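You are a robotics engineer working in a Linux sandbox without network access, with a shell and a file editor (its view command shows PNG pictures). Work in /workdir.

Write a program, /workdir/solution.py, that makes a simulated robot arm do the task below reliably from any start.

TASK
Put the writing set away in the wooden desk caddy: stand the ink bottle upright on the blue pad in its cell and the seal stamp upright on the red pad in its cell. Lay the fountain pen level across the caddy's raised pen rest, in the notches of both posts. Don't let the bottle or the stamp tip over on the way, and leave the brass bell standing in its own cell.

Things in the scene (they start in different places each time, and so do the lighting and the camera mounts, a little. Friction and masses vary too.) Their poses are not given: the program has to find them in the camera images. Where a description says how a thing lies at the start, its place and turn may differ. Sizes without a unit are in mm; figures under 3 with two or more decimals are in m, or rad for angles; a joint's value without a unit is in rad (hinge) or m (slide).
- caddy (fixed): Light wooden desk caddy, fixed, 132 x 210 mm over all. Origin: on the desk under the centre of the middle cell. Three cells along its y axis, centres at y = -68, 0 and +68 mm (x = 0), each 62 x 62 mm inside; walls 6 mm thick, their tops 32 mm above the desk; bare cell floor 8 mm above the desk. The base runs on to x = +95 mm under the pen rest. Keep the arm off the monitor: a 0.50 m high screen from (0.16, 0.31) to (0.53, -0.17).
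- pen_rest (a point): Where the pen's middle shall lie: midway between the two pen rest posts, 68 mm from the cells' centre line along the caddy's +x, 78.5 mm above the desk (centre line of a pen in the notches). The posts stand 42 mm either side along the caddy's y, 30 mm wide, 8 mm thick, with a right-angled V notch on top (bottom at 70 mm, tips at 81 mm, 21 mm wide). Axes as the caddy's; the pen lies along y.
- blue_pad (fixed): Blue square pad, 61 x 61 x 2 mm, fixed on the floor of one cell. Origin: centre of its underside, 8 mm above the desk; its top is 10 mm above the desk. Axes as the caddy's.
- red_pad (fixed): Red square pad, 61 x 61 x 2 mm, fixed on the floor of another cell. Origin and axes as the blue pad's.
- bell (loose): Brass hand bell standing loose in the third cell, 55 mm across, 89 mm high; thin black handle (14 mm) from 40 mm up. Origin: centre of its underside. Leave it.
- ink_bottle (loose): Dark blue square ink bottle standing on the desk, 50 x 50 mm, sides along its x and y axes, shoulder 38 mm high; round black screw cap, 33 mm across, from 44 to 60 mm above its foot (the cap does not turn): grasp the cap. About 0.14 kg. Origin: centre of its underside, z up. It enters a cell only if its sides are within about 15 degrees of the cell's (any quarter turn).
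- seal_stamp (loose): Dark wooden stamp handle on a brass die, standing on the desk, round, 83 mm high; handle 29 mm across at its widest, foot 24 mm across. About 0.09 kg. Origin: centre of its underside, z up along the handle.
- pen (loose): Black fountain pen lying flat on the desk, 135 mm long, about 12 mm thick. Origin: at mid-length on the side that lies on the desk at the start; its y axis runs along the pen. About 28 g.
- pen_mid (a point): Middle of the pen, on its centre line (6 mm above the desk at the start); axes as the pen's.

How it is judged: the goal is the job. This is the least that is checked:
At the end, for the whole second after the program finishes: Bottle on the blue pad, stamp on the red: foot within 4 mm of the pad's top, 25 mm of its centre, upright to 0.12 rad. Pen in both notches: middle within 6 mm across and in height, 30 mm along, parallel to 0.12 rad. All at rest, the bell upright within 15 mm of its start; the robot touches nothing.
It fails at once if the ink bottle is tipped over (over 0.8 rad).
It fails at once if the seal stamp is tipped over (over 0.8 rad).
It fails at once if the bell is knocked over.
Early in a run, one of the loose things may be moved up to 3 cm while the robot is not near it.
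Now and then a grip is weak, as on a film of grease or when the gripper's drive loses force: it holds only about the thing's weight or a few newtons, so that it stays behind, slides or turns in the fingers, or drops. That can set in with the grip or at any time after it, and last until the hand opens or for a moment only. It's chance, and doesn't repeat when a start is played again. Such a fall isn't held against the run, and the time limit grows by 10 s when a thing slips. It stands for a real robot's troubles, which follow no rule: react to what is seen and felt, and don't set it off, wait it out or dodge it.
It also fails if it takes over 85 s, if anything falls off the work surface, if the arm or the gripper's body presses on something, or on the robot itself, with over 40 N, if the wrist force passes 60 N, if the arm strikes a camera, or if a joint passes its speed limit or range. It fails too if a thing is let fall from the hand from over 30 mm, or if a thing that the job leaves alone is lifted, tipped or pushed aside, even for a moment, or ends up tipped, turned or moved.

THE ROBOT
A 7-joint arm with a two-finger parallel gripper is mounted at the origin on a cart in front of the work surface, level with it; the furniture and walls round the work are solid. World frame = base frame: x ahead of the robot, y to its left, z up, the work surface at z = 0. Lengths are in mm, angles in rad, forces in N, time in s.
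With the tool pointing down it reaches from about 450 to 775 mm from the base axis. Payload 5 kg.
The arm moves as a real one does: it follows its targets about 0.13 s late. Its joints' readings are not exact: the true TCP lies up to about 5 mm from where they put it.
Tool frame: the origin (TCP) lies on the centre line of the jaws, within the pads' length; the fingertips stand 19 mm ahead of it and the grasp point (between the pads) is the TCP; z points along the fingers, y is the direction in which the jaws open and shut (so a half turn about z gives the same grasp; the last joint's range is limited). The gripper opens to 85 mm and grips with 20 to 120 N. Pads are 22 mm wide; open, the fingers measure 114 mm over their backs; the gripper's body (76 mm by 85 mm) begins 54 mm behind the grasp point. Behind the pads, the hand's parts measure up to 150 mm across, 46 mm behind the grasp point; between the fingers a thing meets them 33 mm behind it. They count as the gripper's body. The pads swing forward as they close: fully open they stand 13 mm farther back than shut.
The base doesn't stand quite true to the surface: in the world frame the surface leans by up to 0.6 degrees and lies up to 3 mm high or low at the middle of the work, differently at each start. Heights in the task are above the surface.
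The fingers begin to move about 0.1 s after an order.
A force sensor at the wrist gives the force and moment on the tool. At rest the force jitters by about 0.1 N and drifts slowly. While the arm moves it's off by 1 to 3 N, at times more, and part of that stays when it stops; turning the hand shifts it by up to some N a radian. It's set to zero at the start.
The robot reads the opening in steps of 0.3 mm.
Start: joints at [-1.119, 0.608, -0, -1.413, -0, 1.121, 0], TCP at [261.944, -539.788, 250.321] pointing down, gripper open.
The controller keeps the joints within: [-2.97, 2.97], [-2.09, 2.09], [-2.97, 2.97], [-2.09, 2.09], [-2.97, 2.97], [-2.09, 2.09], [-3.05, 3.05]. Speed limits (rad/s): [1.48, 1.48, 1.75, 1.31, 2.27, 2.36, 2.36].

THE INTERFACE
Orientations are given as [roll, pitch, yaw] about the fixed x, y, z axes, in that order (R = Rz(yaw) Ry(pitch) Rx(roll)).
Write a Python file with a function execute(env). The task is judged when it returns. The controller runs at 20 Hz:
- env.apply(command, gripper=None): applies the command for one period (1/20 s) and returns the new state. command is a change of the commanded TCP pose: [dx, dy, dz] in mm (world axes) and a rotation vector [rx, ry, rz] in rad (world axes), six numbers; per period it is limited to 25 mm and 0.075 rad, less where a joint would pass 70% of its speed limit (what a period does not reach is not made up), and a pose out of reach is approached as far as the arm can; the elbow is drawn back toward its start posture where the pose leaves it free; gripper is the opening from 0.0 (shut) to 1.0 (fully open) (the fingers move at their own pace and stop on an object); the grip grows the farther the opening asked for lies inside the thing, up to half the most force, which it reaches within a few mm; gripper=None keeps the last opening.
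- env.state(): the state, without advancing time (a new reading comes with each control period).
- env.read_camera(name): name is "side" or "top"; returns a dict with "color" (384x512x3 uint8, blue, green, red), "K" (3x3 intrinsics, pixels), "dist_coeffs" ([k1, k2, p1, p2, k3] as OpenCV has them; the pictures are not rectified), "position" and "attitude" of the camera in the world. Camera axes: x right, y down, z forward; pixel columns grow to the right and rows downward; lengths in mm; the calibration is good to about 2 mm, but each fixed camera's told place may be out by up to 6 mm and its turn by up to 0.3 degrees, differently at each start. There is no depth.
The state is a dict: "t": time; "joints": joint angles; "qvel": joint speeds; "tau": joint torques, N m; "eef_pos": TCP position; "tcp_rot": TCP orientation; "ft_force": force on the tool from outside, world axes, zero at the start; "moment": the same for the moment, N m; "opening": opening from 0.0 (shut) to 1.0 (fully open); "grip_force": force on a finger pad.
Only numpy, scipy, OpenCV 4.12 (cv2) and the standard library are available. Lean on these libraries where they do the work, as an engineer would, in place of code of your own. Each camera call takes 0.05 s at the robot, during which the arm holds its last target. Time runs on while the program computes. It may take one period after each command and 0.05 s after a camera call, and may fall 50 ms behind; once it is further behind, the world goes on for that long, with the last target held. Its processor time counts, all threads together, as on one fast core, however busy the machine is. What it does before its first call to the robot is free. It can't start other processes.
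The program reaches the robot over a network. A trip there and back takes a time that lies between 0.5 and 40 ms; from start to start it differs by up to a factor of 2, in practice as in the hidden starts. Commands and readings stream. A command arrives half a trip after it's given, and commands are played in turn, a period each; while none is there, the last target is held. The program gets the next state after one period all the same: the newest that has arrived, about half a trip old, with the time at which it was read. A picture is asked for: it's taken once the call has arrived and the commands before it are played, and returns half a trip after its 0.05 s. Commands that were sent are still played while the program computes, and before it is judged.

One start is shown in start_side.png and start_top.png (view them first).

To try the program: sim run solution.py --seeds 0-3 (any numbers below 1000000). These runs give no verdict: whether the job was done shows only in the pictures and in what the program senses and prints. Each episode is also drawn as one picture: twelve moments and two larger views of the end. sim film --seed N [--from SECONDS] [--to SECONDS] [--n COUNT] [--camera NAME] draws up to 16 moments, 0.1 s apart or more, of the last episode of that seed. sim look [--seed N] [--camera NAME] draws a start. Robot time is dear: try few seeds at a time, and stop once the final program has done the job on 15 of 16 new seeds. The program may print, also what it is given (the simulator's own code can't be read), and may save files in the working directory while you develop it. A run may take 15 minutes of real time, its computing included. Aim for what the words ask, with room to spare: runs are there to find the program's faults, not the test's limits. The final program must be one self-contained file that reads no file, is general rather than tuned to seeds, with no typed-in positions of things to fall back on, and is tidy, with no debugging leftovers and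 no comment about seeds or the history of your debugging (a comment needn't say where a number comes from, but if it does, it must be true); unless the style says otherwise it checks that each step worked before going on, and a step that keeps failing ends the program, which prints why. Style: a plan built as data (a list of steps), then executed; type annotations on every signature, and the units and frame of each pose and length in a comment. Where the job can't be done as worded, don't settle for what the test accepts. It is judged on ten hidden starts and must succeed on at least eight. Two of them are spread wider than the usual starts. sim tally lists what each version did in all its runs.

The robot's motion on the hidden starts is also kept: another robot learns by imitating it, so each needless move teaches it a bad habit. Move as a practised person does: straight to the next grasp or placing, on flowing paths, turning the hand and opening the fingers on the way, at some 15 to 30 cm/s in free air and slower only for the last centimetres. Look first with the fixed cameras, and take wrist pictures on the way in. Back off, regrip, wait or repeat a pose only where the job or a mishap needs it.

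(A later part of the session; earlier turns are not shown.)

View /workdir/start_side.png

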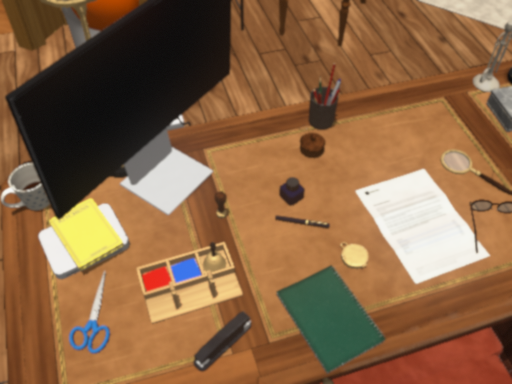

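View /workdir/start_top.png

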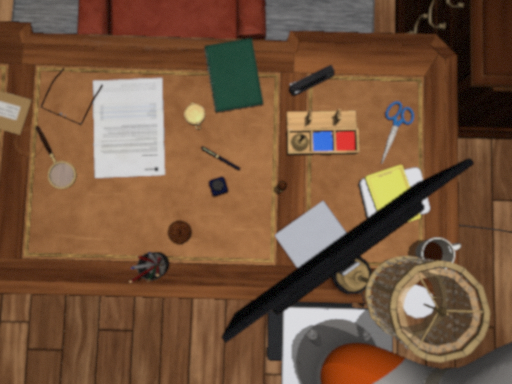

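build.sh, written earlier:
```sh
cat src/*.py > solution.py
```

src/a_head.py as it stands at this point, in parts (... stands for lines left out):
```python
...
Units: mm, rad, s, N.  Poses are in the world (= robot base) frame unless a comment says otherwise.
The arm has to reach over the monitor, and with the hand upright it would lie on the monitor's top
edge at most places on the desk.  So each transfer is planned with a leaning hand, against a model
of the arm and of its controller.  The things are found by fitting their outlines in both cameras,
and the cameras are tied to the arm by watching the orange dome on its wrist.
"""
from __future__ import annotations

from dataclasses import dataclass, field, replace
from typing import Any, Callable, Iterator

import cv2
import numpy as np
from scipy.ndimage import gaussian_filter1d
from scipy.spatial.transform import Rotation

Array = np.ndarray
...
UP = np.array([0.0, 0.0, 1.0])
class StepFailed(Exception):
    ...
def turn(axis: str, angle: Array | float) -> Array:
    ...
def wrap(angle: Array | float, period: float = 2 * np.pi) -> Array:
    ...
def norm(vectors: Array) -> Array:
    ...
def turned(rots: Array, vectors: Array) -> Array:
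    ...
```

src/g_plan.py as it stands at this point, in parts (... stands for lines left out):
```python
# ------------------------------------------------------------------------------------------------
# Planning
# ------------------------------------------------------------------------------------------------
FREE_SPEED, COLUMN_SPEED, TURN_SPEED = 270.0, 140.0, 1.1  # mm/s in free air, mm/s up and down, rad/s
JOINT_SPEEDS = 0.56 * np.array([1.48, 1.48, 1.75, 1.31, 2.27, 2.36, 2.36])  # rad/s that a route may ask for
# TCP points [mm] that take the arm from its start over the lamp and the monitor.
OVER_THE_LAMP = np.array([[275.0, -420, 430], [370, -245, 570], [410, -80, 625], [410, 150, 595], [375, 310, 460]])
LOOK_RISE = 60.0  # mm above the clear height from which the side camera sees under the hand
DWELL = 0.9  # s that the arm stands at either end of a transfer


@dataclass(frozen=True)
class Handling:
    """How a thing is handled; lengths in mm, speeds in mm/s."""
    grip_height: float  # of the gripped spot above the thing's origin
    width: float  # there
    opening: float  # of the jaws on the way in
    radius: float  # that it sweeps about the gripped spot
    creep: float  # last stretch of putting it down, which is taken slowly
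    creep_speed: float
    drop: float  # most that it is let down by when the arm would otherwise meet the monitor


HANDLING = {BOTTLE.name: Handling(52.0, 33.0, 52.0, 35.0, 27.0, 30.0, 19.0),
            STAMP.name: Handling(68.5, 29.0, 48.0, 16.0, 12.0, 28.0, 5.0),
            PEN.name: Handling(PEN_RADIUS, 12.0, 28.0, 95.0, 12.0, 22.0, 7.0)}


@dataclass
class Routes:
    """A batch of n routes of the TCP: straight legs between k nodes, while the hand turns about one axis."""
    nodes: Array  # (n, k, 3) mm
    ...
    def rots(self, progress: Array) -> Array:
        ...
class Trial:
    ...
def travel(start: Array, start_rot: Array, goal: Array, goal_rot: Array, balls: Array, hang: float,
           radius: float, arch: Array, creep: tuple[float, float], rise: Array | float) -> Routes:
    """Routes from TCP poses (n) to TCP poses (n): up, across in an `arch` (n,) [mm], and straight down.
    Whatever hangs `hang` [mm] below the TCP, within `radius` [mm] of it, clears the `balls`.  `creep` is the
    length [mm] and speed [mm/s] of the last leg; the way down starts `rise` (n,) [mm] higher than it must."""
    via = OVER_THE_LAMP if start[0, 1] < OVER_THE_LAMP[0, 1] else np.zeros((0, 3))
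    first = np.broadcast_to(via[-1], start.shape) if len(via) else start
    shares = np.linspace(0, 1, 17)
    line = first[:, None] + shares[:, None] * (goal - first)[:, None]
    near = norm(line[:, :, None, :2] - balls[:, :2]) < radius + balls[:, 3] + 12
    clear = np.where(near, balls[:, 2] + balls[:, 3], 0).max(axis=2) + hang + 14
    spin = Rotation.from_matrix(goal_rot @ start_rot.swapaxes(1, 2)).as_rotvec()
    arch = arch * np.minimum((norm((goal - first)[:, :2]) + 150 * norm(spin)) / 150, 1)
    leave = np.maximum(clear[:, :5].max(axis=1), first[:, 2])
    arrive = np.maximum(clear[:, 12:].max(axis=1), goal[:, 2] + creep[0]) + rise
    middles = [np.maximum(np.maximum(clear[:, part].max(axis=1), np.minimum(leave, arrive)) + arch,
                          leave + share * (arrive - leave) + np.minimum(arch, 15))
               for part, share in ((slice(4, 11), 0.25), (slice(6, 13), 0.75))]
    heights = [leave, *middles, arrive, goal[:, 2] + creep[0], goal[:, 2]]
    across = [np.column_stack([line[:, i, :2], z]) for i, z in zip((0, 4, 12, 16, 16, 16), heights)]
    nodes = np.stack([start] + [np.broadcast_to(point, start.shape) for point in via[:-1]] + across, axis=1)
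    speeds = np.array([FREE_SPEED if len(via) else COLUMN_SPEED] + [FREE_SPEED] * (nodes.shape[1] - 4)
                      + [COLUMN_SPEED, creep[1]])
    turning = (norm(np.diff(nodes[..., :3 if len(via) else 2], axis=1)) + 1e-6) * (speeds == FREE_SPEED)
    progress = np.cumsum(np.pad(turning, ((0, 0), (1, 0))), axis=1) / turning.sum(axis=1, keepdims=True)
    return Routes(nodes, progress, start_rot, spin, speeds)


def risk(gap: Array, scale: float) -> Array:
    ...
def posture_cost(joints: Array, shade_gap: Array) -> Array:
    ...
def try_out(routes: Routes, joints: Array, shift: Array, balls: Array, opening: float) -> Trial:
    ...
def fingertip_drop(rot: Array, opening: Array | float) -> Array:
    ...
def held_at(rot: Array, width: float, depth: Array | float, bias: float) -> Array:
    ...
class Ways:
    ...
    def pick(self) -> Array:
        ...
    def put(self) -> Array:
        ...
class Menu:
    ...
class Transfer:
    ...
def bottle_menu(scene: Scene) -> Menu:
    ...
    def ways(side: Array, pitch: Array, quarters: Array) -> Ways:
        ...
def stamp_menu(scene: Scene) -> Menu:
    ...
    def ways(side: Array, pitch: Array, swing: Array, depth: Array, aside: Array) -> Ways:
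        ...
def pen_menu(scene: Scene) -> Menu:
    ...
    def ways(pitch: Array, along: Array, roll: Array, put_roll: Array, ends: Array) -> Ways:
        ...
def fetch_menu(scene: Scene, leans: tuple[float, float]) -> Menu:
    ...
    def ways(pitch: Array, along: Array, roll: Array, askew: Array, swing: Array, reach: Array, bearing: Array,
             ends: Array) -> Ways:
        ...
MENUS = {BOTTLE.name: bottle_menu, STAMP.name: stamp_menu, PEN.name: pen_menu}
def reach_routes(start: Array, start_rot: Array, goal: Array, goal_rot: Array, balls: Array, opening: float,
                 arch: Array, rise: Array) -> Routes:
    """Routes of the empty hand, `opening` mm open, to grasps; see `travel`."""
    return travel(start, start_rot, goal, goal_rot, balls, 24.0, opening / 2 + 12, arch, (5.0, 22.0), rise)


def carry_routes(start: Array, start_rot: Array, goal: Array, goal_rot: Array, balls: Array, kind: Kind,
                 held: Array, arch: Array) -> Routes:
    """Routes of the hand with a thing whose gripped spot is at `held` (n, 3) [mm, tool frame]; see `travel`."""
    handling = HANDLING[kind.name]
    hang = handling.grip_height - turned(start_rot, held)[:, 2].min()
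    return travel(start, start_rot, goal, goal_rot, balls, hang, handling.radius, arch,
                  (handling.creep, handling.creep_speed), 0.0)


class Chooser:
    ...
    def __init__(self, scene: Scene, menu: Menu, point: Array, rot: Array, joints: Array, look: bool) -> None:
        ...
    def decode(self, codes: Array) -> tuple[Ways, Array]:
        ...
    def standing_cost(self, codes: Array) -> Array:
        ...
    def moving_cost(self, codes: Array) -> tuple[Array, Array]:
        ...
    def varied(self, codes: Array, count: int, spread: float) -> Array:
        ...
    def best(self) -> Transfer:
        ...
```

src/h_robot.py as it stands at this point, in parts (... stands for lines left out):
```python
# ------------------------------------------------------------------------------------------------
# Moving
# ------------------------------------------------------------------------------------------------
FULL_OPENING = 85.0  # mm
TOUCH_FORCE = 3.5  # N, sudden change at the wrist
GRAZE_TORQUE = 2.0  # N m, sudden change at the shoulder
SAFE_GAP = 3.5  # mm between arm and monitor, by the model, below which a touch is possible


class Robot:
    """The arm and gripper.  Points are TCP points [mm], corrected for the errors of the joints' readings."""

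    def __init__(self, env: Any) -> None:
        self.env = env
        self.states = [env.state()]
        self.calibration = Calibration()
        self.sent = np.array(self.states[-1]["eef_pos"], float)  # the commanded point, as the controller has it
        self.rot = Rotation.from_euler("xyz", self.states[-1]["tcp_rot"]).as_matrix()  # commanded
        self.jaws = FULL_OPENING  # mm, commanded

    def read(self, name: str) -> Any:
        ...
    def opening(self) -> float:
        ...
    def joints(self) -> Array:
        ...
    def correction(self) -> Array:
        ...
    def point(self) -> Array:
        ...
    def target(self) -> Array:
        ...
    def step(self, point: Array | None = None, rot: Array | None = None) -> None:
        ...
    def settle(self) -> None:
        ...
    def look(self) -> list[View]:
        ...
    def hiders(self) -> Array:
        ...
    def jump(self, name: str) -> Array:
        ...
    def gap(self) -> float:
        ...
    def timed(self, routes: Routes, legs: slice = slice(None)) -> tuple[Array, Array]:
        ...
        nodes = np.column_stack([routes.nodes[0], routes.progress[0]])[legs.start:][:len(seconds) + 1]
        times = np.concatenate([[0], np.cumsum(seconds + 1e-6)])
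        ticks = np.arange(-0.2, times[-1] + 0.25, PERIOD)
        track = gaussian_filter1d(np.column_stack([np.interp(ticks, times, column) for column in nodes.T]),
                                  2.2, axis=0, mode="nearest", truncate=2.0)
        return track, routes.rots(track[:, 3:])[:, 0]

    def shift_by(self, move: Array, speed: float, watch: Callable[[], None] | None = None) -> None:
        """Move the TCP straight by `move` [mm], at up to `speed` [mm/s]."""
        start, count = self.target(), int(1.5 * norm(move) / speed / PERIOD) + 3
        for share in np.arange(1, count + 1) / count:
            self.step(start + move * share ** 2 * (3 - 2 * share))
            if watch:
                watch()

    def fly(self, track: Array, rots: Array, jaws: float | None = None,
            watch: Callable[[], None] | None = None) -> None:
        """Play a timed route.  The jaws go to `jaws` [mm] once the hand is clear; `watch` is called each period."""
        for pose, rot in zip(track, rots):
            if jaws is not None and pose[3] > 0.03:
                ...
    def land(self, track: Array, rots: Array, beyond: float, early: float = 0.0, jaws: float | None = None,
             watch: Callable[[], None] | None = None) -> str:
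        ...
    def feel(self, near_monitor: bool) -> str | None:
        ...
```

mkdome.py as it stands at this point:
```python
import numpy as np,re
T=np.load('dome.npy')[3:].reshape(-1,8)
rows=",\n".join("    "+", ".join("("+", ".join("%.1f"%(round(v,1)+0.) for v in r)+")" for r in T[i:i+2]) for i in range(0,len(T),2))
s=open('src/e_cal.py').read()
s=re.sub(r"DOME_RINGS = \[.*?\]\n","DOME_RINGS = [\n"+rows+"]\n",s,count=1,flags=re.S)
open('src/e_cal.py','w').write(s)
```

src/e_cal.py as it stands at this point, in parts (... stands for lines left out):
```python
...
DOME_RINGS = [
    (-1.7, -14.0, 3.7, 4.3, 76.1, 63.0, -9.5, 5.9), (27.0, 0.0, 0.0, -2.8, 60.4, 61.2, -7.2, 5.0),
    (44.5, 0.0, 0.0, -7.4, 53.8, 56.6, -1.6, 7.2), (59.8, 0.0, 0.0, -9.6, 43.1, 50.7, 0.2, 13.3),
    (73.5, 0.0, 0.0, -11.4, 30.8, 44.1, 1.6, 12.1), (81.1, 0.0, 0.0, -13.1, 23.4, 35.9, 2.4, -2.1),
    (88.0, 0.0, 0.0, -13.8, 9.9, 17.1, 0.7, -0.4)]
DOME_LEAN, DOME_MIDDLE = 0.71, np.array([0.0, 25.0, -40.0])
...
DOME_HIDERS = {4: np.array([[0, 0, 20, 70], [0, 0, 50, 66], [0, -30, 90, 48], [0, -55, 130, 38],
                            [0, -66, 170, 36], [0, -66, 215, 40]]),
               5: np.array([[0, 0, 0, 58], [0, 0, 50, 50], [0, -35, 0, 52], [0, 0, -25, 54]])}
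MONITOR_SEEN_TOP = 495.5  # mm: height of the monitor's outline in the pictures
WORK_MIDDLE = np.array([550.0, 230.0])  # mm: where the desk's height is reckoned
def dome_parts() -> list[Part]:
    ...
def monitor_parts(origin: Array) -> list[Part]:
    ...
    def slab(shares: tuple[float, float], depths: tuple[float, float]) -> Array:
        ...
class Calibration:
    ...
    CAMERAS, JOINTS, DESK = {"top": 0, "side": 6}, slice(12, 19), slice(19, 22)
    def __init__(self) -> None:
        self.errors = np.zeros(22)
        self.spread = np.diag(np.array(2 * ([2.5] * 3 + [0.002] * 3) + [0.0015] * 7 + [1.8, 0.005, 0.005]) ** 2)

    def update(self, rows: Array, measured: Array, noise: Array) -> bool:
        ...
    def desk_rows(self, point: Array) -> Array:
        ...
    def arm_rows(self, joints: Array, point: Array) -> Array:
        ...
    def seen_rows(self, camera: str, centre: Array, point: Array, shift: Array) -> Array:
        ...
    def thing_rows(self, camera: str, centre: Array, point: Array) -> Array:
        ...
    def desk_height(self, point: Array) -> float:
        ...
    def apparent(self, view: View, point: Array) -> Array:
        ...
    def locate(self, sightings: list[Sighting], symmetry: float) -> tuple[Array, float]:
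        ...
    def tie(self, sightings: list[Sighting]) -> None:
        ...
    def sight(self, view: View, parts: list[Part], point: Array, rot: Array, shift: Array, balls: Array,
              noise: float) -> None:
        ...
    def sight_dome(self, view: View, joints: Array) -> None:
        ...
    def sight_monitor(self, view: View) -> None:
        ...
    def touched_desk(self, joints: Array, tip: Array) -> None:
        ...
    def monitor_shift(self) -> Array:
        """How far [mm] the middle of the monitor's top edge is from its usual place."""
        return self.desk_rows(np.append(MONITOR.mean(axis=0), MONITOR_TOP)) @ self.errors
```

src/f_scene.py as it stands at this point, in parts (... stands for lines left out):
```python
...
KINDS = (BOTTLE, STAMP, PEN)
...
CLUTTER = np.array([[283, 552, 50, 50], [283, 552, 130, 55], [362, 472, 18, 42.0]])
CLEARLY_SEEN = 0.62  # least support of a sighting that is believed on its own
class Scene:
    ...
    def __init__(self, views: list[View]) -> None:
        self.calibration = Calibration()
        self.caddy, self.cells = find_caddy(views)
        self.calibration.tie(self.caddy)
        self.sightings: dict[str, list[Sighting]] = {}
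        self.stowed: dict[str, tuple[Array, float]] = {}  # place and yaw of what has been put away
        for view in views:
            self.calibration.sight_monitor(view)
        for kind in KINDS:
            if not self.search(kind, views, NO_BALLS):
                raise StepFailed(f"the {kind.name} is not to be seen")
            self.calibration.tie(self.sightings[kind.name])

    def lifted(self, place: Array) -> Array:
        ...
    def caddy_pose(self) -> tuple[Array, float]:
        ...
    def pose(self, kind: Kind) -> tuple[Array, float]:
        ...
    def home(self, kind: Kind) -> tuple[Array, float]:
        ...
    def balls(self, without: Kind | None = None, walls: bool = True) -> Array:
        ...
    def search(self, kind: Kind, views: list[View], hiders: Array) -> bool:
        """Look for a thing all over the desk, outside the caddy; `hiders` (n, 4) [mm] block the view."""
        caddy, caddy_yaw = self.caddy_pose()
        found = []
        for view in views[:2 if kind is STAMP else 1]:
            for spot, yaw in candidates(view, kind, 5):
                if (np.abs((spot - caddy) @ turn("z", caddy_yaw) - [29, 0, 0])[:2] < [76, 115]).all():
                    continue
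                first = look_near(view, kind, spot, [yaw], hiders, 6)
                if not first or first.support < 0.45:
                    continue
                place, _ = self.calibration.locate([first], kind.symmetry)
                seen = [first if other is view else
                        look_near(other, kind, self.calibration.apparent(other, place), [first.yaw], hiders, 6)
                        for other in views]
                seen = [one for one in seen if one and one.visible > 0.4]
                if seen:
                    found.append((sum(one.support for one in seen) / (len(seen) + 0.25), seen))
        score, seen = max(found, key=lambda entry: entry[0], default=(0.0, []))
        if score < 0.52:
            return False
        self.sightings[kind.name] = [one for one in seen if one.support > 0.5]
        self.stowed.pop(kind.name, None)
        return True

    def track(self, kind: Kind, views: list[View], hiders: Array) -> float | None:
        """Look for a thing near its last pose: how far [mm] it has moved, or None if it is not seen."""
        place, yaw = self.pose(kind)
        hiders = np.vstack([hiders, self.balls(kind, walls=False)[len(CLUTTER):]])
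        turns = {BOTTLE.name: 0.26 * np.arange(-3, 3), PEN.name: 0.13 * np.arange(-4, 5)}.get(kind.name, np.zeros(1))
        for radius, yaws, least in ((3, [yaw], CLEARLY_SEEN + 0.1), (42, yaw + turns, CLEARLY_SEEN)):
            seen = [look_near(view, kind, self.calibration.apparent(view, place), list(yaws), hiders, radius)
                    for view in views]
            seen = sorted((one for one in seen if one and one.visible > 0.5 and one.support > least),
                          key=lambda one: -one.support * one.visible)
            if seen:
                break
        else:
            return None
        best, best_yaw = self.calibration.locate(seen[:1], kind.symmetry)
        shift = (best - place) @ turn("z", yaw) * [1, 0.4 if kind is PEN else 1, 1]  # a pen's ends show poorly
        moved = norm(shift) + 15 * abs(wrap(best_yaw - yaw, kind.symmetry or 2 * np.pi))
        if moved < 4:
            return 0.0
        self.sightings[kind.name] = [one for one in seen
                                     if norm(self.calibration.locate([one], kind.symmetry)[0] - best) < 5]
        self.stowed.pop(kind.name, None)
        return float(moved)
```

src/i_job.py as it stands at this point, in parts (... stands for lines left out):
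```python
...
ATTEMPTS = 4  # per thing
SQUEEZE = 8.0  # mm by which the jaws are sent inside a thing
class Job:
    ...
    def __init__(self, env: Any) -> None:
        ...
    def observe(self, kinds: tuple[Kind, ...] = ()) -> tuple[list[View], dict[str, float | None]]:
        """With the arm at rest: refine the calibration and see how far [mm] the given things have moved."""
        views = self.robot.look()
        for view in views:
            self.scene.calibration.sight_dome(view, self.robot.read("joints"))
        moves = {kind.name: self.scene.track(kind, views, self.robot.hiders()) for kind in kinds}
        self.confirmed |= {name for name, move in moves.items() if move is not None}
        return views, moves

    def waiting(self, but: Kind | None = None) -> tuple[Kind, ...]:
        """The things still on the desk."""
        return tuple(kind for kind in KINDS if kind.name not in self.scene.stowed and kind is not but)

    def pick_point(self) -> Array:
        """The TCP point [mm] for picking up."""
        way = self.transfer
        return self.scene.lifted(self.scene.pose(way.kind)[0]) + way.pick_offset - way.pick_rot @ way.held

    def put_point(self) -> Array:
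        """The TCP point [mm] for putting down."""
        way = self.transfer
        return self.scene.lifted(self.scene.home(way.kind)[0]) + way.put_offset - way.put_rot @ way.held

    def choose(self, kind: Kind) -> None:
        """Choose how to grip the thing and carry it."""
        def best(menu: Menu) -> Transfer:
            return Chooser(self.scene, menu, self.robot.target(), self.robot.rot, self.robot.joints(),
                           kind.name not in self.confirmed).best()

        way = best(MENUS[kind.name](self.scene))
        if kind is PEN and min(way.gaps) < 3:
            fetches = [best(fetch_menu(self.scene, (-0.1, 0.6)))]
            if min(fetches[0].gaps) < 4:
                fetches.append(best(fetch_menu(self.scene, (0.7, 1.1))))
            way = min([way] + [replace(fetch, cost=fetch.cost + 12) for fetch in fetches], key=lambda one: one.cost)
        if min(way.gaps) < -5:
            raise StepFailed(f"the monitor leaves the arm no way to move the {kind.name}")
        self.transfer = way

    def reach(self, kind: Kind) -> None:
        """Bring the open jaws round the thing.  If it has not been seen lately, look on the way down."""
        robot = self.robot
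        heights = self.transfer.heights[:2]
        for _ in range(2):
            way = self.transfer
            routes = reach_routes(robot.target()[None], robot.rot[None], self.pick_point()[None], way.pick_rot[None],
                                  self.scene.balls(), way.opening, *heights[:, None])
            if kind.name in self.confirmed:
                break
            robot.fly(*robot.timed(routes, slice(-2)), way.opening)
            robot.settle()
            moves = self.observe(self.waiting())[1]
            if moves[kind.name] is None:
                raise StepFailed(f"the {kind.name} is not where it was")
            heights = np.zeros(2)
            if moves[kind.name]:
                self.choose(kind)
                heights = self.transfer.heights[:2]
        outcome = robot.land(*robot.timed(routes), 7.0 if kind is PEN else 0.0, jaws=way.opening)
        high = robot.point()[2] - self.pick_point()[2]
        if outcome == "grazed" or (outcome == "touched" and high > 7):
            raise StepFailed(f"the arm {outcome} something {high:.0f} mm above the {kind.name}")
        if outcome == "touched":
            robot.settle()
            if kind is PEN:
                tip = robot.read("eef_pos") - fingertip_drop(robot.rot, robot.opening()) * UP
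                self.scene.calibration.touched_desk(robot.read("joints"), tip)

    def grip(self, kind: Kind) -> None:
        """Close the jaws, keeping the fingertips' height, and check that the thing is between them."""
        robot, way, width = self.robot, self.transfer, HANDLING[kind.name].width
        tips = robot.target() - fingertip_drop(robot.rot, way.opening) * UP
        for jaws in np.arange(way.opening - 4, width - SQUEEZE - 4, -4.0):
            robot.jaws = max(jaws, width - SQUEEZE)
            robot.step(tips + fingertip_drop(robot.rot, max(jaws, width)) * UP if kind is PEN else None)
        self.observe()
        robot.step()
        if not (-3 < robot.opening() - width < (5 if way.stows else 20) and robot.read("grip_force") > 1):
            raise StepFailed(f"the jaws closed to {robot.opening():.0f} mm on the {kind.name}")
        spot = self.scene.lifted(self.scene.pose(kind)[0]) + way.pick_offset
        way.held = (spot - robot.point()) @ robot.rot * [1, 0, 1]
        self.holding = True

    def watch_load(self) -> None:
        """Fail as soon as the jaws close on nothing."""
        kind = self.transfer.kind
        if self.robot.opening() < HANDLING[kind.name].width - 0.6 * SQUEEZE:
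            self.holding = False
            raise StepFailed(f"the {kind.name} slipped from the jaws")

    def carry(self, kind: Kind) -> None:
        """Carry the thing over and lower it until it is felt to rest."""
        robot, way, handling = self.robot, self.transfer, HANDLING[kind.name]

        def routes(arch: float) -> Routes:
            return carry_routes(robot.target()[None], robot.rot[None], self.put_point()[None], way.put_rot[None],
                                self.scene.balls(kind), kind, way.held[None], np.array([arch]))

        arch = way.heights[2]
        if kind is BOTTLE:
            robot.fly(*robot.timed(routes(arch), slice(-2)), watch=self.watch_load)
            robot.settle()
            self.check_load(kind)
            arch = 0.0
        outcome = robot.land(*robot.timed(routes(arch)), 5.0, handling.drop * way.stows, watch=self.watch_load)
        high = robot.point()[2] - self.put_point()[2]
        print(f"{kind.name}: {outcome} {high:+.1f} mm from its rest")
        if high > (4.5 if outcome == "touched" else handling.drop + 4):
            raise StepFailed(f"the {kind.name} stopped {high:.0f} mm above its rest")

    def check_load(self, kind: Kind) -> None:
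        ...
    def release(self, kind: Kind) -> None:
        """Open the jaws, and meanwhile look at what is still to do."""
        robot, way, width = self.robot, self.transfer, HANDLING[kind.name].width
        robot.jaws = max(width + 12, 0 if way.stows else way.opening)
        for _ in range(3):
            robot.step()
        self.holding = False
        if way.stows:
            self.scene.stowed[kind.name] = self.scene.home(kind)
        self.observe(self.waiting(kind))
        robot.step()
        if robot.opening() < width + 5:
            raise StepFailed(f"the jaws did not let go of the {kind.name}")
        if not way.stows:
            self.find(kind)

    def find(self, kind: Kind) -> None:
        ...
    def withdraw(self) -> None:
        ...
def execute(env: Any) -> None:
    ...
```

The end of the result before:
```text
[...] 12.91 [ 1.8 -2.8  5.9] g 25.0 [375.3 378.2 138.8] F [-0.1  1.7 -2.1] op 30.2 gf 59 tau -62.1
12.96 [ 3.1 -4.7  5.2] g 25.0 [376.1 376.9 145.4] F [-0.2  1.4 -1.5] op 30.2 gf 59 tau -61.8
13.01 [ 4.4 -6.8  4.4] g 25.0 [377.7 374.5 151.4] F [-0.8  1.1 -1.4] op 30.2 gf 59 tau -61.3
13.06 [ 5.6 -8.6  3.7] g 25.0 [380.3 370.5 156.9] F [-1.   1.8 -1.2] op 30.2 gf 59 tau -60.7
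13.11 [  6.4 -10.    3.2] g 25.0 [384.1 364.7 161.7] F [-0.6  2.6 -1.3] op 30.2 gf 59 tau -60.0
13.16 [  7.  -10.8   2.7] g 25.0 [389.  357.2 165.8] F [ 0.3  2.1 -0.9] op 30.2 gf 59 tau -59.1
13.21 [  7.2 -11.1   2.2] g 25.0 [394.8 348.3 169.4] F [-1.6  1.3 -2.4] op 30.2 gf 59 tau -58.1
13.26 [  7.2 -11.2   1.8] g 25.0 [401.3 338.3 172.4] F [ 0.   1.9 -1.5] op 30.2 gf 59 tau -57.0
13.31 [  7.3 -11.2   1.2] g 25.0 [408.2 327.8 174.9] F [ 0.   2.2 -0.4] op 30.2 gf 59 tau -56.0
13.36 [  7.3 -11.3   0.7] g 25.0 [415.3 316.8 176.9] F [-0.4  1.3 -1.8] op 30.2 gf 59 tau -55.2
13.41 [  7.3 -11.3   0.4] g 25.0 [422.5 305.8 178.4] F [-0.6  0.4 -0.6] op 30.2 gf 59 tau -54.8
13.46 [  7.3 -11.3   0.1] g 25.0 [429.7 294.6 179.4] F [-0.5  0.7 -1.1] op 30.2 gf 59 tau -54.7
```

```bash
cd /workdir && python3 - <<'EOF'
import re
def sub(f,a,b):
    s=open(f).read(); assert s.count(a)==1,(f,a,s.count(a)); open(f,'w').write(s.replace(a,b))
sub('src/a_head.py','from dataclasses import dataclass, field, replace\nfrom typing import Any, Callable, Iterator','from dataclasses import dataclass, replace\nfrom typing import Any, Callable')
g='src/g_plan.py'
sub(g,"FREE_SPEED, COLUMN_SPEED, TURN_SPEED = 270.0, 140.0, 1.1  # mm/s in free air, mm/s up and down, rad/s\n",
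"FREE_SPEED, COLUMN_SPEED, TURN_SPEED = 270.0, 150.0, 1.1  # mm/s in free air, mm/s up and down, rad/s\nCREEP_SPEED, TOUCH_SPEED = 15.0, 9.0  # mm/s where something may be met, and where it is expected\n")
sub(g,'''    """How a thing is handled; lengths in mm, speeds in mm/s."""''','''    """How a thing is handled; lengths in mm."""''')
sub(g,"    creep_speed: float\n","    slack: float  # most that it may be felt to rest above its place, having slid in the jaws\n")
sub(g,"35.0, 27.0, 30.0, 19.0","35.0, 25.0, 15.0, 19.0"); sub(g,"16.0, 12.0, 28.0, 5.0","16.0, 17.0, 19.0, 5.0"); sub(g,"95.0, 12.0, 22.0, 7.0","95.0, 10.0, 6.0, 7.0")
sub(g,"creep: tuple[float, float], rise","creep: float, rise")
sub(g,"""  `creep` is the
    length [mm] and speed [mm/s] of the last leg; the way down starts `rise` (n,) [mm] higher than it must.""","""  The last
    `creep` mm are slow; the way down starts `rise` (n,) [mm] higher than it must.""")
sub(g,"goal[:, 2] + creep[0]) + rise","goal[:, 2] + creep) + rise"); sub(g,"goal[:, 2] + creep[0], goal","goal[:, 2] + creep, goal"); sub(g,"[COLUMN_SPEED, creep[1]]","[COLUMN_SPEED, CREEP_SPEED]")
sub(g,"arch, (5.0, 22.0), rise)","arch, 2.0, rise)")
sub(g,"""arch,
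                  (handling.creep, handling.creep_speed), 0.0)""","arch, handling.creep, 0.0)")
h='src/h_robot.py'
s=open(h).read()
s=s[:s.index("    def land(")]+'''    def land(self, track: Array, rots: Array, creep: float, beyond: float, early: float = 0.0,
             jaws: float | None = None, watch: Callable[[], None] | None = None) -> str:
        """Play a timed route whose last part leads straight down, feeling the way over the last `creep` mm, and go
        up to `beyond` mm farther.  Returns why it stopped: "touched" with the hand or its load, "grazed" the
        monitor, "cramped" by the monitor within `early` mm of the end, or "arrived"."""
        down = int(np.argmax(track[:, 3] > 0.9995))
        self.fly(track[:down], rots[:down], jaws, watch)
        self.jaws = jaws or self.jaws
        goal, heights = track[-1, :3], track[down:, 2] - track[-1, 2]
        speeds = np.maximum(-np.gradient(heights) / PERIOD, CREEP_SPEED)  # mm/s
        offset, last_gap, steady = self.target() - goal, np.inf, 0
        while offset[2] > -beyond + 1e-6:
            gap, height = self.gap(), offset[2]
            if gap < min(SAFE_GAP, last_gap) and height < early:
                return "cramped"
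            speed = min(np.interp(-height, -heights, speeds),
                        TOUCH_SPEED if beyond and height < 1 else CREEP_SPEED + 8 * max(height - creep, 0),
                        TOUCH_SPEED + 10 * max(gap - SAFE_GAP, 0))
            last_gap, steady = gap, steady + 1 if speed < 25 else 0
            offset = np.append(0.5 * offset[:2], max(height - speed * PERIOD, -beyond))
            self.step(goal + offset, rots[-1])
            if watch:
                watch()
            if outcome := self.feel(steady > 3 and gap < SAFE_GAP + 2):
                return outcome
        for _ in range(3 if beyond else 0):
            self.step()
            if outcome := self.feel(False):
                return outcome
        return "arrived"

    def feel(self, near_monitor: bool) -> str | None:
        """Stop a descent at once if the hand has "touched" something or the arm has "grazed" the monitor."""
        force, moment, point = self.jump("ft_force"), self.jump("moment"), self.point()
        if force[2] > TOUCH_FORCE or norm(force) > 2 * TOUCH_FORCE:
            self.touch = (point - FLANGE_TO_TCP * self.rot[:, 2] + 1000 * np.cross(force, moment) / (force @ force),
                          force)
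            self.step(point + 2.0 * UP)
            self.step(point + force[2] / STIFFNESS * UP)
            return "touched"
        if near_monitor and self.jump("tau")[1] > GRAZE_TORQUE:
            self.calibration.monitor_rise += float(arm_gaps(self.joints(), self.calibration.monitor_shift())[0]) + 1
            self.step(point + 2.5 * UP)
            return "grazed"
        return None


'''
s=s.replace("TOUCH_FORCE = 3.5  # N, sudden change at the wrist\n","TOUCH_FORCE = 5.0  # N, sudden change at the wrist\nSTIFFNESS = 27.0  # N/mm of the arm against the desk\n")
s=s.replace("        self.jaws = FULL_OPENING  # mm, commanded\n","        self.jaws = FULL_OPENING  # mm, commanded\n        self.touch = (np.zeros(3), UP)  # the last touch: a point [mm] on its line of action, and its force [N]\n")
s=s.replace('''    def shift_by(self, move: Array, speed: float, watch: Callable[[], None] | None = None) -> None:
        """Move the TCP straight by `move` [mm], at up to `speed` [mm/s]."""
        start, count = self.target(), int(1.5 * norm(move) / speed / PERIOD) + 3
        for share in np.arange(1, count + 1) / count:
            self.step(start + move * share ** 2 * (3 - 2 * share))
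            if watch:
                watch()
''','''    def shift_by(self, move: Array) -> None:
        """Move the TCP straight by `move` [mm]."""
        start, count = self.target(), int(1.5 * norm(move) / FREE_SPEED / PERIOD) + 5
        for share in np.arange(1, count + 1) / count:
            self.step(start + move * share ** 2 * (3 - 2 * share))

    def column(self, goal: Array) -> tuple[Array, Array]:
        """A timed route, as from `timed`, straight down to `goal` [mm]."""
        heights = np.linspace(max(self.target()[2] - goal[2], 0) + COLUMN_SPEED * PERIOD, 0, 2)
        heights[1] = heights[0] - COLUMN_SPEED * PERIOD
        return np.column_stack([goal + np.outer([COLUMN_SPEED * PERIOD, 0], UP), np.ones(2)]), np.array([self.rot] * 2)
''')
s=s.replace('''        heights = np.linspace(max(self.target()[2] - goal[2], 0) + COLUMN_SPEED * PERIOD, 0, 2)
        heights[1] = heights[0] - COLUMN_SPEED * PERIOD
''','')
open(h,'w').write(s)
e='src/e_cal.py'
sub(e,"[1.8, 0.005, 0.005]) ** 2)\n","[1.8, 0.005, 0.005]) ** 2)\n        self.monitor_rise = 0.0  # mm by which the monitor has been felt to stand higher than reckoned\n")
sub(e,"MONITOR_TOP)) @ self.errors\n","MONITOR_TOP)) @ self.errors + self.monitor_rise * UP\n")
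f='src/f_scene.py'
sub(f,"for view in views[:2 if kind is STAMP else 1]:","for view in views:")
sub(f,"    def track(",'''    def at_home(self, kind: Kind, views: list[View], hiders: Array) -> bool:
        """Whether a thing is seen where it is put away."""
        home, yaw = self.home(kind)
        hiders = np.vstack([hiders, self.balls(kind, walls=kind is not PEN)[len(CLUTTER):]])
        radius = 9 if kind is BOTTLE else 18
        seen = [look_near(view, kind, self.calibration.apparent(view, home), [yaw], hiders, radius) for view in views]
        return any(one and one.visible > 0.3 and one.support > 0.55 and (np.abs(
            (self.calibration.locate([one], kind.symmetry)[0] - home) @ turn("z", yaw))[:2]
            < ([5, 25] if kind is PEN else radius)).all() for one in seen)

    def track(''')
EOF
cat > src/i_job.py <<'EOF'
# ------------------------------------------------------------------------------------------------
# The job
# ------------------------------------------------------------------------------------------------
ATTEMPTS = 5  # failures per thing that end the program
SQUEEZE = 8.0  # mm by which the jaws are sent inside a thing
FIRM_GRIP = 20.0  # N on a pad
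LOOK_HEIGHT = 150.0  # mm: TCP height at which the side camera sees the desk under the hand


class WeakGrip(StepFailed):
    """The grip is too weak to lift the thing by."""


class Blocked(StepFailed):
    """The thing met something on its way down."""


@dataclass(frozen=True)
class Step:
    """One step of the plan.  The action may return steps that have to follow it at once."""
    action: Callable[[Job, Kind], list[Step] | None]
    kind: Kind


class Job:
    """The actions of the job.  Each raises StepFailed if it did not work."""

    def __init__(self, env: Any) -> None:
        self.robot = Robot(env)
        self.scene = Scene(self.robot.look())
        self.robot.calibration = self.scene.calibration
        self.confirmed: set[str] = set()  # things seen at rest since the arm set out
        self.transfer: Transfer | None = None

    def observe(self, kinds: tuple[Kind, ...] = ()) -> tuple[list[View], dict[str, float | None]]:
        """With the arm at rest: refine the calibration and see how far [mm] the given things have moved."""
        views = self.robot.look()
        for view in views:
            self.scene.calibration.sight_dome(view, self.robot.read("joints"))
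        moves = {kind.name: self.scene.track(kind, views, self.robot.hiders()) for kind in kinds}
        self.confirmed |= {name for name, move in moves.items() if move is not None}
        return views, moves

    def waiting(self, but: Kind | None = None) -> tuple[Kind, ...]:
        """The things still on the desk."""
        return tuple(kind for kind in KINDS if kind.name not in self.scene.stowed and kind is not but)

    def pick_point(self) -> Array:
        """The TCP point [mm] for picking up."""
        way = self.transfer
        return self.scene.lifted(self.scene.pose(way.kind)[0]) + way.pick_offset - way.pick_rot @ way.held

    def put_point(self) -> Array:
        """The TCP point [mm] for putting down."""
        way = self.transfer
        return self.scene.lifted(self.scene.home(way.kind)[0]) + way.put_offset - way.put_rot @ way.held

    def choose(self, kind: Kind) -> None:
        """Choose how to grip the thing and carry it."""
        def best(menu: Menu) -> Transfer:
            return Chooser(self.scene, menu, self.robot.target(), self.robot.rot, self.robot.joints(),
                           kind.name not in self.confirmed).best()

        way = best(MENUS[kind.name](self.scene))
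        if kind is PEN and min(way.gaps) < 3:
            fetches = [best(fetch_menu(self.scene, (-0.1, 0.6)))]
            if min(fetches[0].gaps) < 4:
                fetches.append(best(fetch_menu(self.scene, (0.7, 1.1))))
            way = min([way] + [replace(fetch, cost=fetch.cost + 12) for fetch in fetches], key=lambda one: one.cost)
        if min(way.gaps) < -5:
            raise StepFailed(f"the monitor leaves the arm no way to move the {kind.name}")
        self.transfer = way

    def reach(self, kind: Kind) -> None:
        """Bring the open jaws round the thing.  If it has not been seen lately, look on the way down."""
        robot = self.robot
        heights = self.transfer.heights[:2]
        for _ in range(2):
            way = self.transfer
            routes = reach_routes(robot.target()[None], robot.rot[None], self.pick_point()[None], way.pick_rot[None],
                                  self.scene.balls(), way.opening, *heights[:, None])
            if kind.name in self.confirmed:
                break
            robot.fly(*robot.timed(routes, slice(-2)), way.opening)
            robot.settle()
            moves = self.observe(self.waiting())[1]
            if moves[kind.name] is None:
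                raise StepFailed(f"the {kind.name} is not where it was")
            heights = np.zeros(2)
            if moves[kind.name]:
                self.choose(kind)
                heights = self.transfer.heights[:2]
        self.close_in(kind, *robot.timed(routes))

    def close_in(self, kind: Kind, track: Array, rots: Array) -> None:
        """Play a timed route to the grasp.  For the pen it ends with the fingertips on the desk."""
        robot = self.robot
        creep, beyond = (4.0, 7.0) if kind is PEN else (0.0, 0.0)
        outcome = robot.land(track, rots, creep, beyond, jaws=self.transfer.opening)
        high = robot.point()[2] - self.pick_point()[2]
        if outcome != "arrived" and high > (3 if outcome == "grazed" and kind is PEN else 7):
            raise StepFailed(f"the arm {outcome} something {high:.0f} mm above the {kind.name}")
        if outcome == "touched" and kind is PEN:
            robot.step()
            tip = robot.sent - fingertip_drop(robot.rot, robot.opening()) * UP
            self.scene.calibration.touched_desk(robot.read("joints"), tip)

    def grip(self, kind: Kind) -> None:
        """Close the jaws, keeping the fingertips' height, and check that the thing is between them."""
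        robot, way, width = self.robot, self.transfer, HANDLING[kind.name].width
        tips = robot.target() + (0.4 - fingertip_drop(robot.rot, way.opening)) * UP
        for jaws in np.arange(way.opening - 4, width - SQUEEZE - 4, -4.0):
            robot.jaws = max(jaws, width - SQUEEZE)
            robot.step(tips + fingertip_drop(robot.rot, max(jaws, width)) * UP if kind is PEN else None)
        self.observe()
        robot.step()
        if not -0.7 * SQUEEZE < robot.opening() - width < (5 if way.stows else 20):
            raise StepFailed(f"the jaws closed to {robot.opening():.0f} mm on the {kind.name}")
        if robot.read("grip_force") < FIRM_GRIP:
            raise WeakGrip(f"the grip on the {kind.name} is weak")
        spot = self.scene.lifted(self.scene.pose(kind)[0]) + way.pick_offset
        way.held = (spot - robot.point()) @ robot.rot * [1, 0, 1]

    def watch_load(self) -> None:
        """Fail as soon as the jaws close on nothing, or the grip goes weak just above where the thing stood."""
        robot, kind = self.robot, self.transfer.kind
        if robot.read("grip_force") < FIRM_GRIP:
            if robot.opening() < HANDLING[kind.name].width - 0.6 * SQUEEZE:
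                raise StepFailed(f"the {kind.name} slipped from the jaws")
            if norm((robot.target() - self.pick_point())[:2]) < 8:
                raise WeakGrip(f"the grip on the {kind.name} went weak")

    def carry(self, kind: Kind) -> None:
        """Carry the thing over and lower it until it is felt to rest."""
        robot, way = self.robot, self.transfer
        routes = carry_routes(robot.target()[None], robot.rot[None], self.put_point()[None], way.put_rot[None],
                              self.scene.balls(kind), kind, way.held[None], way.heights[2:3])
        self.lower(kind, *robot.timed(routes))

    def lower(self, kind: Kind, track: Array, rots: Array) -> None:
        """Play a timed route to where the thing is put down."""
        robot, handling = self.robot, HANDLING[kind.name]
        outcome = robot.land(track, rots, handling.creep, 5.0, handling.drop * self.transfer.stows,
                             watch=self.watch_load)
        high = robot.target()[2] - self.put_point()[2]
        if high > (handling.slack if outcome == "touched" else handling.drop + 4):
            raise Blocked(f"the {kind.name} stopped {high:.0f} mm above its rest")

    def sidestep(self, kind: Kind) -> None:
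        """Lift the thing off what it has met, move it away from there and lower it again."""
        robot, way = self.robot, self.transfer
        foot = robot.point() + robot.rot @ way.held - HANDLING[kind.name].grip_height * UP
        point, force = robot.touch
        away = (foot - point - force * (foot - point)[2] / force[2]) * [1, 1, 0]
        if kind is PEN:
            across = turn("z", self.scene.home(kind)[1])[:, 0]
            away = across * (across @ force)
        away *= 3.5 / max(norm(away), 1.0)
        way.put_offset = way.put_offset + away
        robot.shift_by(3 * UP)
        robot.shift_by(away)
        self.lower(kind, *robot.column(self.put_point()))

    def set_back(self, kind: Kind) -> None:
        """Lower the thing to where it stood and open the jaws for a new grip."""
        robot, way = self.robot, self.transfer
        robot.land(*robot.column(self.pick_point()), HANDLING[kind.name].creep / 2, 0.0)
        if robot.opening() < HANDLING[kind.name].width - 0.6 * SQUEEZE:
            raise StepFailed(f"the {kind.name} slipped from the jaws")
        robot.jaws = way.opening
        for _ in range(6):
            robot.step()
        self.close_in(kind, *robot.column(self.pick_point()))

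    def release(self, kind: Kind) -> list[Step] | None:
        """Open the jaws, and meanwhile look at what is still to do."""
        robot, way, width = self.robot, self.transfer, HANDLING[kind.name].width
        robot.jaws = width + 12 if way.stows else way.opening
        for _ in range(3):
            robot.step()
        self.observe(self.waiting(kind))
        robot.step()
        if robot.opening() < width + 5:
            raise StepFailed(f"the jaws did not let go of the {kind.name}")
        if not way.stows:
            return steps(AFRESH, kind)
        self.scene.stowed[kind.name] = self.scene.home(kind)
        return None

    def lift_off(self, height: float) -> list[View]:
        """Draw the open hand up to at least `height` [mm], sliding along the pads, and look."""
        robot = self.robot
        up = UP - robot.rot[:, 1] * robot.rot[2, 1]
        robot.shift_by(up / up[2] * max(height - robot.target()[2], 20))
        robot.settle()
        return self.observe()[0]

    def find(self, kind: Kind) -> None:
        """Let go, lift the hand off, and find the thing wherever it is now."""
        robot, scene = self.robot, self.scene
        robot.jaws = max(robot.jaws, HANDLING[kind.name].opening)
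        views = self.lift_off(LOOK_HEIGHT + HANDLING[kind.name].grip_height / 2)
        for moved_aside in (False, True):
            if scene.track(kind, views, robot.hiders()) is not None:
                self.confirmed.add(kind.name)
                return
            self.confirmed.discard(kind.name)
            if scene.search(kind, views, robot.hiders()):
                return
            if scene.at_home(kind, views, robot.hiders()):
                scene.stowed[kind.name] = scene.home(kind)
                return
            if not moved_aside:
                robot.shift_by(OVER_THE_LAMP[-1] - robot.target())
                robot.settle()
                views = self.observe()[0]
        raise StepFailed(f"the {kind.name} is neither in its place nor to be found on the desk")

    def withdraw(self, _: Kind) -> list[Step]:
        """Lift the hand clear and see that each thing is in its place; go back for one that is on the desk."""
        views, hiders = self.lift_off(LOOK_HEIGHT), self.robot.hiders()
        for kind in KINDS:
            if not self.scene.at_home(kind, views, hiders):
                if self.scene.search(kind, views, hiders):
                    self.confirmed.discard(kind.name)
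                    return steps(TRANSFER + (Job.withdraw,), kind)
                print(f"The {kind.name} was put down in its place, but the cameras do not show it there.")
        return []


TRANSFER = (Job.choose, Job.reach, Job.grip, Job.carry, Job.release)
AFRESH = (Job.find, *TRANSFER)
REMEDIES = {WeakGrip: (Job.set_back, Job.grip, Job.carry, Job.release),
            Blocked: (Job.sidestep, Job.release),
            StepFailed: AFRESH}


def steps(actions: tuple[Callable[..., Any], ...], kind: Kind) -> list[Step]:
    """Those actions, for one thing."""
    return [Step(action, kind) for action in actions]


def build_plan() -> list[Step]:
    """The whole job.  The pen comes last, as it lies in the hand's way to the cells."""
    return [step for kind in KINDS for step in steps(TRANSFER, kind)] + [Step(Job.withdraw, PEN)]


def run_plan(job: Job, plan: list[Step]) -> None:
    """Execute the steps.  When one fails, the rest of that thing's transfer gives way to a remedy."""
    failures = {kind.name: 0 for kind in KINDS}
    while plan:
        step = plan.pop(0)
        if step.kind.name in job.scene.stowed and step.action in TRANSFER:
            continue
        try:
            plan = (step.action(job, step.kind) or []) + plan
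        except StepFailed as failure:
            failures[step.kind.name] += 1
            if failures[step.kind.name] == ATTEMPTS:
                raise
            print(f"Trying again: {failure}.")
            plan = steps(REMEDIES[type(failure)], step.kind) + [
                later for later in plan if later.kind is not step.kind or later.action not in TRANSFER]


def execute(env: Any) -> None:
    """Do the job, or print why it could not be done."""
    try:
        run_plan(Job(env), build_plan())
    except StepFailed as failure:
        print(f"Giving up: {failure}.")
EOF
python3 - <<'EOF'
s=open('/workdir/dev_tail.txt').read()
s=s.replace("    setattr(Job, name, g)\nfor _n in ('choose', 'reach', 'grip', 'carry', 'release', 'find', 'recover', 'withdraw'):\n    if hasattr(Job, _n): _wrap(_n)\n",
"""    setattr(Job, name, g); _new[f] = g
_new = {}
for _n in ('choose', 'reach', 'grip', 'carry', 'release', 'find', 'set_back', 'sidestep', 'withdraw'): _wrap(_n)
TRANSFER = tuple(_new[f] for f in TRANSFER); AFRESH = tuple(_new[f] for f in AFRESH); REMEDIES = {k: tuple(_new[f] for f in v) for k, v in REMEDIES.items()}
_land = Robot.land
def _l(self, track, *a, **k):
    o = _land(self, track, *a, **k)
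    if o != 'arrived' or a[2]: print('        land', o, '%.1f' % (self.target()[2] - track[-1, 2]))
    return o
Robot.land = _l
_ah = Scene.at_home
def _a(self, kind, views, hiders):
    home, yaw = self.home(kind); hid = np.vstack([hiders, self.balls(kind, walls=kind is not PEN)[len(CLUTTER):]])
    seen = [look_near(view, kind, self.calibration.apparent(view, home), [yaw], hid, 9 if kind is BOTTLE else 18) for view in views]
    r = _ah(self, kind, views, hiders)
    print('        home', kind.name, r, [o and '%s v%.2f s%.2f y%.2f' % (((self.calibration.locate([o], kind.symmetry)[0] - home) @ turn('z', yaw))[:2], o.visible, o.support, o.yaw - yaw) for o in seen]); return r
Scene.at_home = _a
""")
open('/workdir/dev_tail.txt','w').write(s)
EOF
sh build.sh; OMP_NUM_THREADS=1 python3 plantest.py
```

```text
 0 ink cost  17.0 gaps  17  20   6 pick  72/0.45 put 119/0.45 turn  0.8 h  73  60  15  0 t 0.40
 0 sea cost  18.7 gaps  16  19   3 pick 124/0.48 put 109/0.48 turn -0.3 h  21   4  18  0 t 0.33
 0 pen cost  17.4 gaps  14  10   4 pick 179/0.26 put 159/0.42 turn -2.5 h  60  11  29  0 t 0.38
      | FET cost   7.8 gaps  14  13  18 pick 172/0.15 put 146/0.15 turn -0.5 h  76  25  21  0 t 0.20
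      | FET cost  30.2 gaps   7   9  33 pick 176/0.84 put 172/0.84 turn -0.1 h  72 202  22  0 t 0.34
 1 ink cost  10.5 gaps  16  17  12 pick 120/0.39 put  70/0.39 turn -0.9 h 166 114  19  0 t 0.24
 1 sea cost   6.3 gaps  25  19  25 pick -168/0.39 put  91/0.39 turn -1.8 h  30  38  22  0 t 0.20
 1 pen cost  12.2 gaps  17   6  28 pick -176/0.36 put 118/0.22 turn -0.3 h  19   0  15  0 t 0.30
 2 ink cost   9.0 gaps  17  29  14 pick -168/0.35 put 115/0.35 turn -1.3 h 227  60  18  0 t 0.26
 2 sea cost   4.0 gaps  21  29  22 pick 119/0.35 put 127/0.35 turn  0.2 h  20   0  17  0 t 0.19
 2 pen cost  11.8 gaps  23  10  11 pick 174/0.25 put 150/0.36 turn -2.2 h  23  41  59  0 t 0.20
 3 ink cost  12.5 gaps  10  11  11 pick  92/0.35 put 122/0.35 turn  0.5 h  17  69  15  0 t 0.26
 3 sea cost  10.6 gaps  33  18   9 pick -131/0.37 put 133/0.37 turn -1.7 h  60  98  82  0 t 0.25
 3 pen cost  19.2 gaps  14  12   6 pick -161/0.32 put 165/0.34 turn -2.6 h 135  59 100  0 t 0.40
      | FET cost   7.9 gaps  14  12  21 pick -133/0.24 put -138/0.24 turn -0.1 h  35  78  33  0 t 0.18
      | FET cost 114.3 gaps  -5   5  11 pick 145/0.87 put 135/0.87 turn -0.2 h  17 176  20  0 t 0.30
 4 ink cost  19.1 gaps  20  11   5 pick 160/0.30 put  85/0.30 turn -1.3 h 159 227  18  3 t 0.41
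 4 sea cost   6.4 gaps  21  25  20 pick 160/0.31 put 131/0.31 turn -0.5 h  15  15  25  0 t 0.19
 4 pen cost  66.4 gaps  14  -3  -0 pick -134/0.25 put 143/0.43 turn -2.2 h  33  10 155  6 t 0.33
      | FET cost   8.8 gaps  18  11  20 pick -164/0.26 put 163/0.26 turn -0.6 h  15   8  19  0 t 0.19
      | FET cost  13.1 gaps  12  16  37 pick 164/0.91 put 165/0.91 turn  0.0 h  68 174  32  0 t 0.19
 5 ink cost  13.7 gaps  27  14   9 pick 146/0.45 put 130/0.45 turn -0.3 h  52  60  16  0 t 0.23
 5 sea cost  14.6 gaps  19  23   5 pick 120/0.45 put 116/0.45 turn -0.1 h  21  33  22  0 t 0.34
 5 pen cost   9.6 gaps  11  19   8 pick 123/0.25 put 156/0.46 turn -1.0 h  18  38  15  0 t 0.22
 6 ink cost  13.6 gaps  11  29   6 pick -129/0.34 put 121/0.34 turn -1.9 h  35  63  15  0 t 0.43
 6 sea cost   6.3 gaps  17  23  15 pick 140/0.42 put 131/0.42 turn -0.1 h  15  32  20  0 t 0.20
 6 pen cost  20.9 gaps  12   3   9 pick -164/0.35 put 149/0.31 turn -0.7 h  15   1  24  0 t 0.30
      | FET cost  11.5 gaps  15   6  16 pick -159/0.30 put 176/0.30 turn -0.4 h  16   8  49  0 t 0.35
      | FET cost  14.0 gaps   4  13  23 pick 154/1.11 put 134/1.11 turn -0.3 h  15 151  15  0 t 0.33
 7 ink cost  13.5 gaps  17  11  20 pick  39/0.32 put 156/0.32 turn  2.0 h  27  69  17  0 t 0.26
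 7 sea cost   5.7 gaps  25  26  18 pick 168/0.42 put 141/0.42 turn -0.5 h  18   6  15  0 t 0.20
 7 pen cost  38.6 gaps  35   0   2 pick -156/0.17 put 164/0.49 turn -2.2 h 156 259 155  7 t 0.34
      | FET cost   4.2 gaps  12  18  17 pick -170/0.27 put 164/0.27 turn -0.5 h  16   0  17  0 t 0.20
      | FET cost  19.0 gaps  10  26  23 pick 170/0.88 put 158/0.88 turn -0.2 h  51 235  46  0 t 0.19
 8 ink cost   7.6 gaps  24  21  17 pick 107/0.43 put 100/0.43 turn -0.1 h 108 162  15  0 t 0.23
 8 sea cost   3.1 gaps  24  31  24 pick  95/0.30 put 100/0.30 turn  0.1 h  17  13  16  0 t 0.17
 8 pen cost   9.9 gaps  15   7  12 pick -159/0.38 put 144/0.47 turn -1.8 h  47   0  36  0 t 0.34
 9 ink cost  76.5 gaps  11  -1  -4 pick 133/0.38 put 101/0.38 turn -0.6 h  27 164  23 19 t 0.43
 9 sea cost  15.1 gaps  17  20   7 pick 153/0.45 put 125/0.45 turn -0.5 h  41 178  32  0 t 0.22
 9 pen cost  13.0 gaps  14  19   6 pick -175/0.31 put 156/0.39 turn -1.9 h  44  56  72  0 t 0.37
10 ink cost  11.8 gaps  19  26  15 pick  42/0.31 put 103/0.31 turn  1.1 h 235  87  15  0 t 0.23
10 sea cost   4.6 gaps  23  26  22 pick 147/0.29 put 128/0.29 turn -0.3 h  20  44  15  0 t 0.19
10 pen cost  11.9 gaps  23   7  10 pick -174/0.22 put 161/0.45 turn -2.4 h  15 242 139  0 t 0.37
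11 ink cost  13.0 gaps  21  11  23 pick  14/0.32 put 136/0.32 turn  2.1 h  73  62  16  0 t 0.26
11 sea cost   7.0 gaps  27  26  15 pick 114/0.43 put 106/0.43 turn -0.1 h  61  50  15  0 t 0.21
11 pen cost   6.3 gaps  21  17  15 pick 130/0.19 put 155/0.33 turn -1.5 h  15  17  18  0 t 0.21
12 ink cost  12.8 gaps  35  21  18 pick  46/0.32 put 102/0.32 turn  1.0 h  75  61  15  0 t 0.23
12 sea cost   3.5 gaps  27  23  29 pick  90/0.11 put 112/0.11 turn  0.4 h  19   2  16  0 t 0.18
12 pen cost  13.6 gaps  30   4  19 pick -152/0.36 put 148/0.36 turn -1.1 h  20   0  21  0 t 0.31
13 ink cost  11.0 gaps  28  26  12 pick 172/0.38 put 131/0.38 turn -0.7 h  17  61  15  0 t 0.23
13 sea cost   5.4 gaps  23  28  12 pick 115/0.35 put 132/0.35 turn  0.3 h  38  85  28  0 t 0.19
13 pen cost  14.2 gaps  31   6   8 pick 164/0.26 put 173/0.45 turn -2.3 h  18  14  80  0 t 0.37
14 ink cost  11.1 gaps  27  14  11 pick 116/0.28 put  76/0.28 turn -0.7 h  47 103  15  0 t 0.21
14 sea cost   5.7 gaps  23  25  22 pick  99/0.43 put 113/0.43 turn  0.3 h  15  23  15  0 t 0.16
14 pen cost 116.3 gaps  19  -8   7 pick -158/0.30 put 177/0.09 turn -3.0 h 166 157 123  0 t 0.39
      | FET cost  45.3 gaps   7  -2   8 pick -162/0.43 put 168/0.43 turn -0.5 h  16  17  21  0 t 0.29
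      | FET cost  20.6 gaps   8   9  16 pick 157/1.10 put 172/1.10 turn  0.3 h  74 160  42  0 t 0.19
15 ink cost  10.0 gaps  18  18  14 pick 137/0.27 put  86/0.27 turn -0.9 h  70  97  15  0 t 0.25
15 sea cost   8.1 gaps  20  21  13 pick 116/0.50 put 106/0.50 turn -0.2 h  21   1  26  0 t 0.21
15 pen cost 131.2 gaps   7  -9   5 pick -118/0.35 put 152/0.43 turn  2.5 h  15   0  15  0 t 0.34
      | FET cost  30.5 gaps  15   0  12 pick -143/0.45 put -171/0.45 turn -0.5 h  63   8  49  0 t 0.32
      | FET cost  22.7 gaps   6  10  22 pick 173/0.89 put 170/0.89 turn -0.0 h  70 105  15  0 t 0.31
16 ink cost  12.8 gaps  26  21  10 pick 120/0.40 put 112/0.40 turn -0.1 h  15 103  15  0 t 0.23
16 sea cost   5.0 gaps  25  28  21 pick 103/0.34 put 128/0.34 turn  0.4 h  26   5  16  0 t 0.20
16 pen cost   5.0 gaps  23  19  16 pick -161/0.25 put 158/0.41 turn -1.1 h  23   0  19  0 t 0.21
17 ink cost  13.1 gaps  16  25   7 pick -147/0.37 put 125/0.37 turn -1.5 h  93  61  16  0 t 0.26
17 sea cost   7.3 gaps  18  20  15 pick  82/0.46 put 133/0.46 turn  0.9 h  65   1  15  0 t 0.19
17 pen cost  18.1 gaps  10   6   8 pick 160/0.40 put 145/0.39 turn -0.2 h  15  10  17  0 t 0.35
      | FET cost   7.3 gaps  15  10  22 pick -143/0.22 put -155/0.22 turn -0.2 h  30  19  22  0 t 0.20
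      | FET cost  11.4 gaps  10  15  18 pick 152/1.04 put 157/1.04 turn  0.1 h  15 233  21  0 t 0.35
18 ink cost  10.6 gaps  26  17  28 pick  31/0.32 put 146/0.32 turn  2.0 h  18  71  15  0 t 0.25
18 sea cost   3.3 gaps  36  21  27 pick -180/0.31 put 132/0.31 turn -0.8 h  17   0  15  0 t 0.20
18 pen cost   4.3 gaps  29  17  15 pick -168/0.10 put 161/0.31 turn -1.7 h  25   1  21  0 t 0.20
19 ink cost  10.8 gaps  15  22  12 pick -167/0.36 put 119/0.36 turn -1.3 h 201 285  22  0 t 0.27
19 sea cost  13.7 gaps  14  16   7 pick 119/0.47 put 113/0.47 turn -0.1 h  19 171  28  0 t 0.21
19 pen cost  21.3 gaps  17   6   7 pick -168/0.32 put 166/0.21 turn -2.7 h 235  12  15  0 t 0.42
      | FET cost  10.0 gaps  13   8  18 pick -161/0.26 put -167/0.26 turn -0.1 h  15   0  15  0 t 0.33
      | FET cost  39.7 gaps   6   3  18 pick 145/1.05 put 172/1.05 turn  0.5 h  29 126  15  0 t 0.36
20 ink cost   9.9 gaps  21  16  17 pick  69/0.35 put 124/0.35 turn  1.0 h 117  76  17  0 t 0.26
20 sea cost  11.1 gaps  26  17   7 pick 180/0.46 put 110/0.46 turn -1.2 h  21  95  25  0 t 0.36
20 pen cost  38.3 gaps  18   0   7 pick -164/0.23 put 148/0.44 turn -1.7 h  87 200 155  2 t 0.38
      | FET cost  16.2 gaps  11   5  11 pick -166/0.26 put -140/0.26 turn  0.4 h  45  73  68  0 t 0.40
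      | FET cost  25.9 gaps   4   9  23 pick 150/1.12 put 172/1.12 turn  0.4 h  33  82  35  0 t 0.34
21 ink cost  25.9 gaps  13  16   3 pick -175/0.42 put 115/0.42 turn -1.2 h 116 320  17 19 t 0.47
21 sea cost  11.9 gaps  14  27   8 pick  79/0.45 put 125/0.45 turn  0.8 h  51   1  23  0 t 0.21
21 pen cost  10.3 gaps  20  13   9 pick 151/0.30 put 153/0.45 turn -0.4 h  15   8  27  0 t 0.21
22 ink cost  10.2 gaps  16  16  15 pick  70/0.32 put  88/0.32 turn  0.3 h  20  71  15  0 t 0.23
22 sea cost   2.8 gaps  27  22  28 pick  67/0.29 put 113/0.29 turn  0.8 h  16   7  15  0 t 0.17
22 pen cost   6.9 gaps  30  13  21 pick 170/0.27 put 153/0.25 turn -0.3 h  48 106  17  0 t 0.17
```

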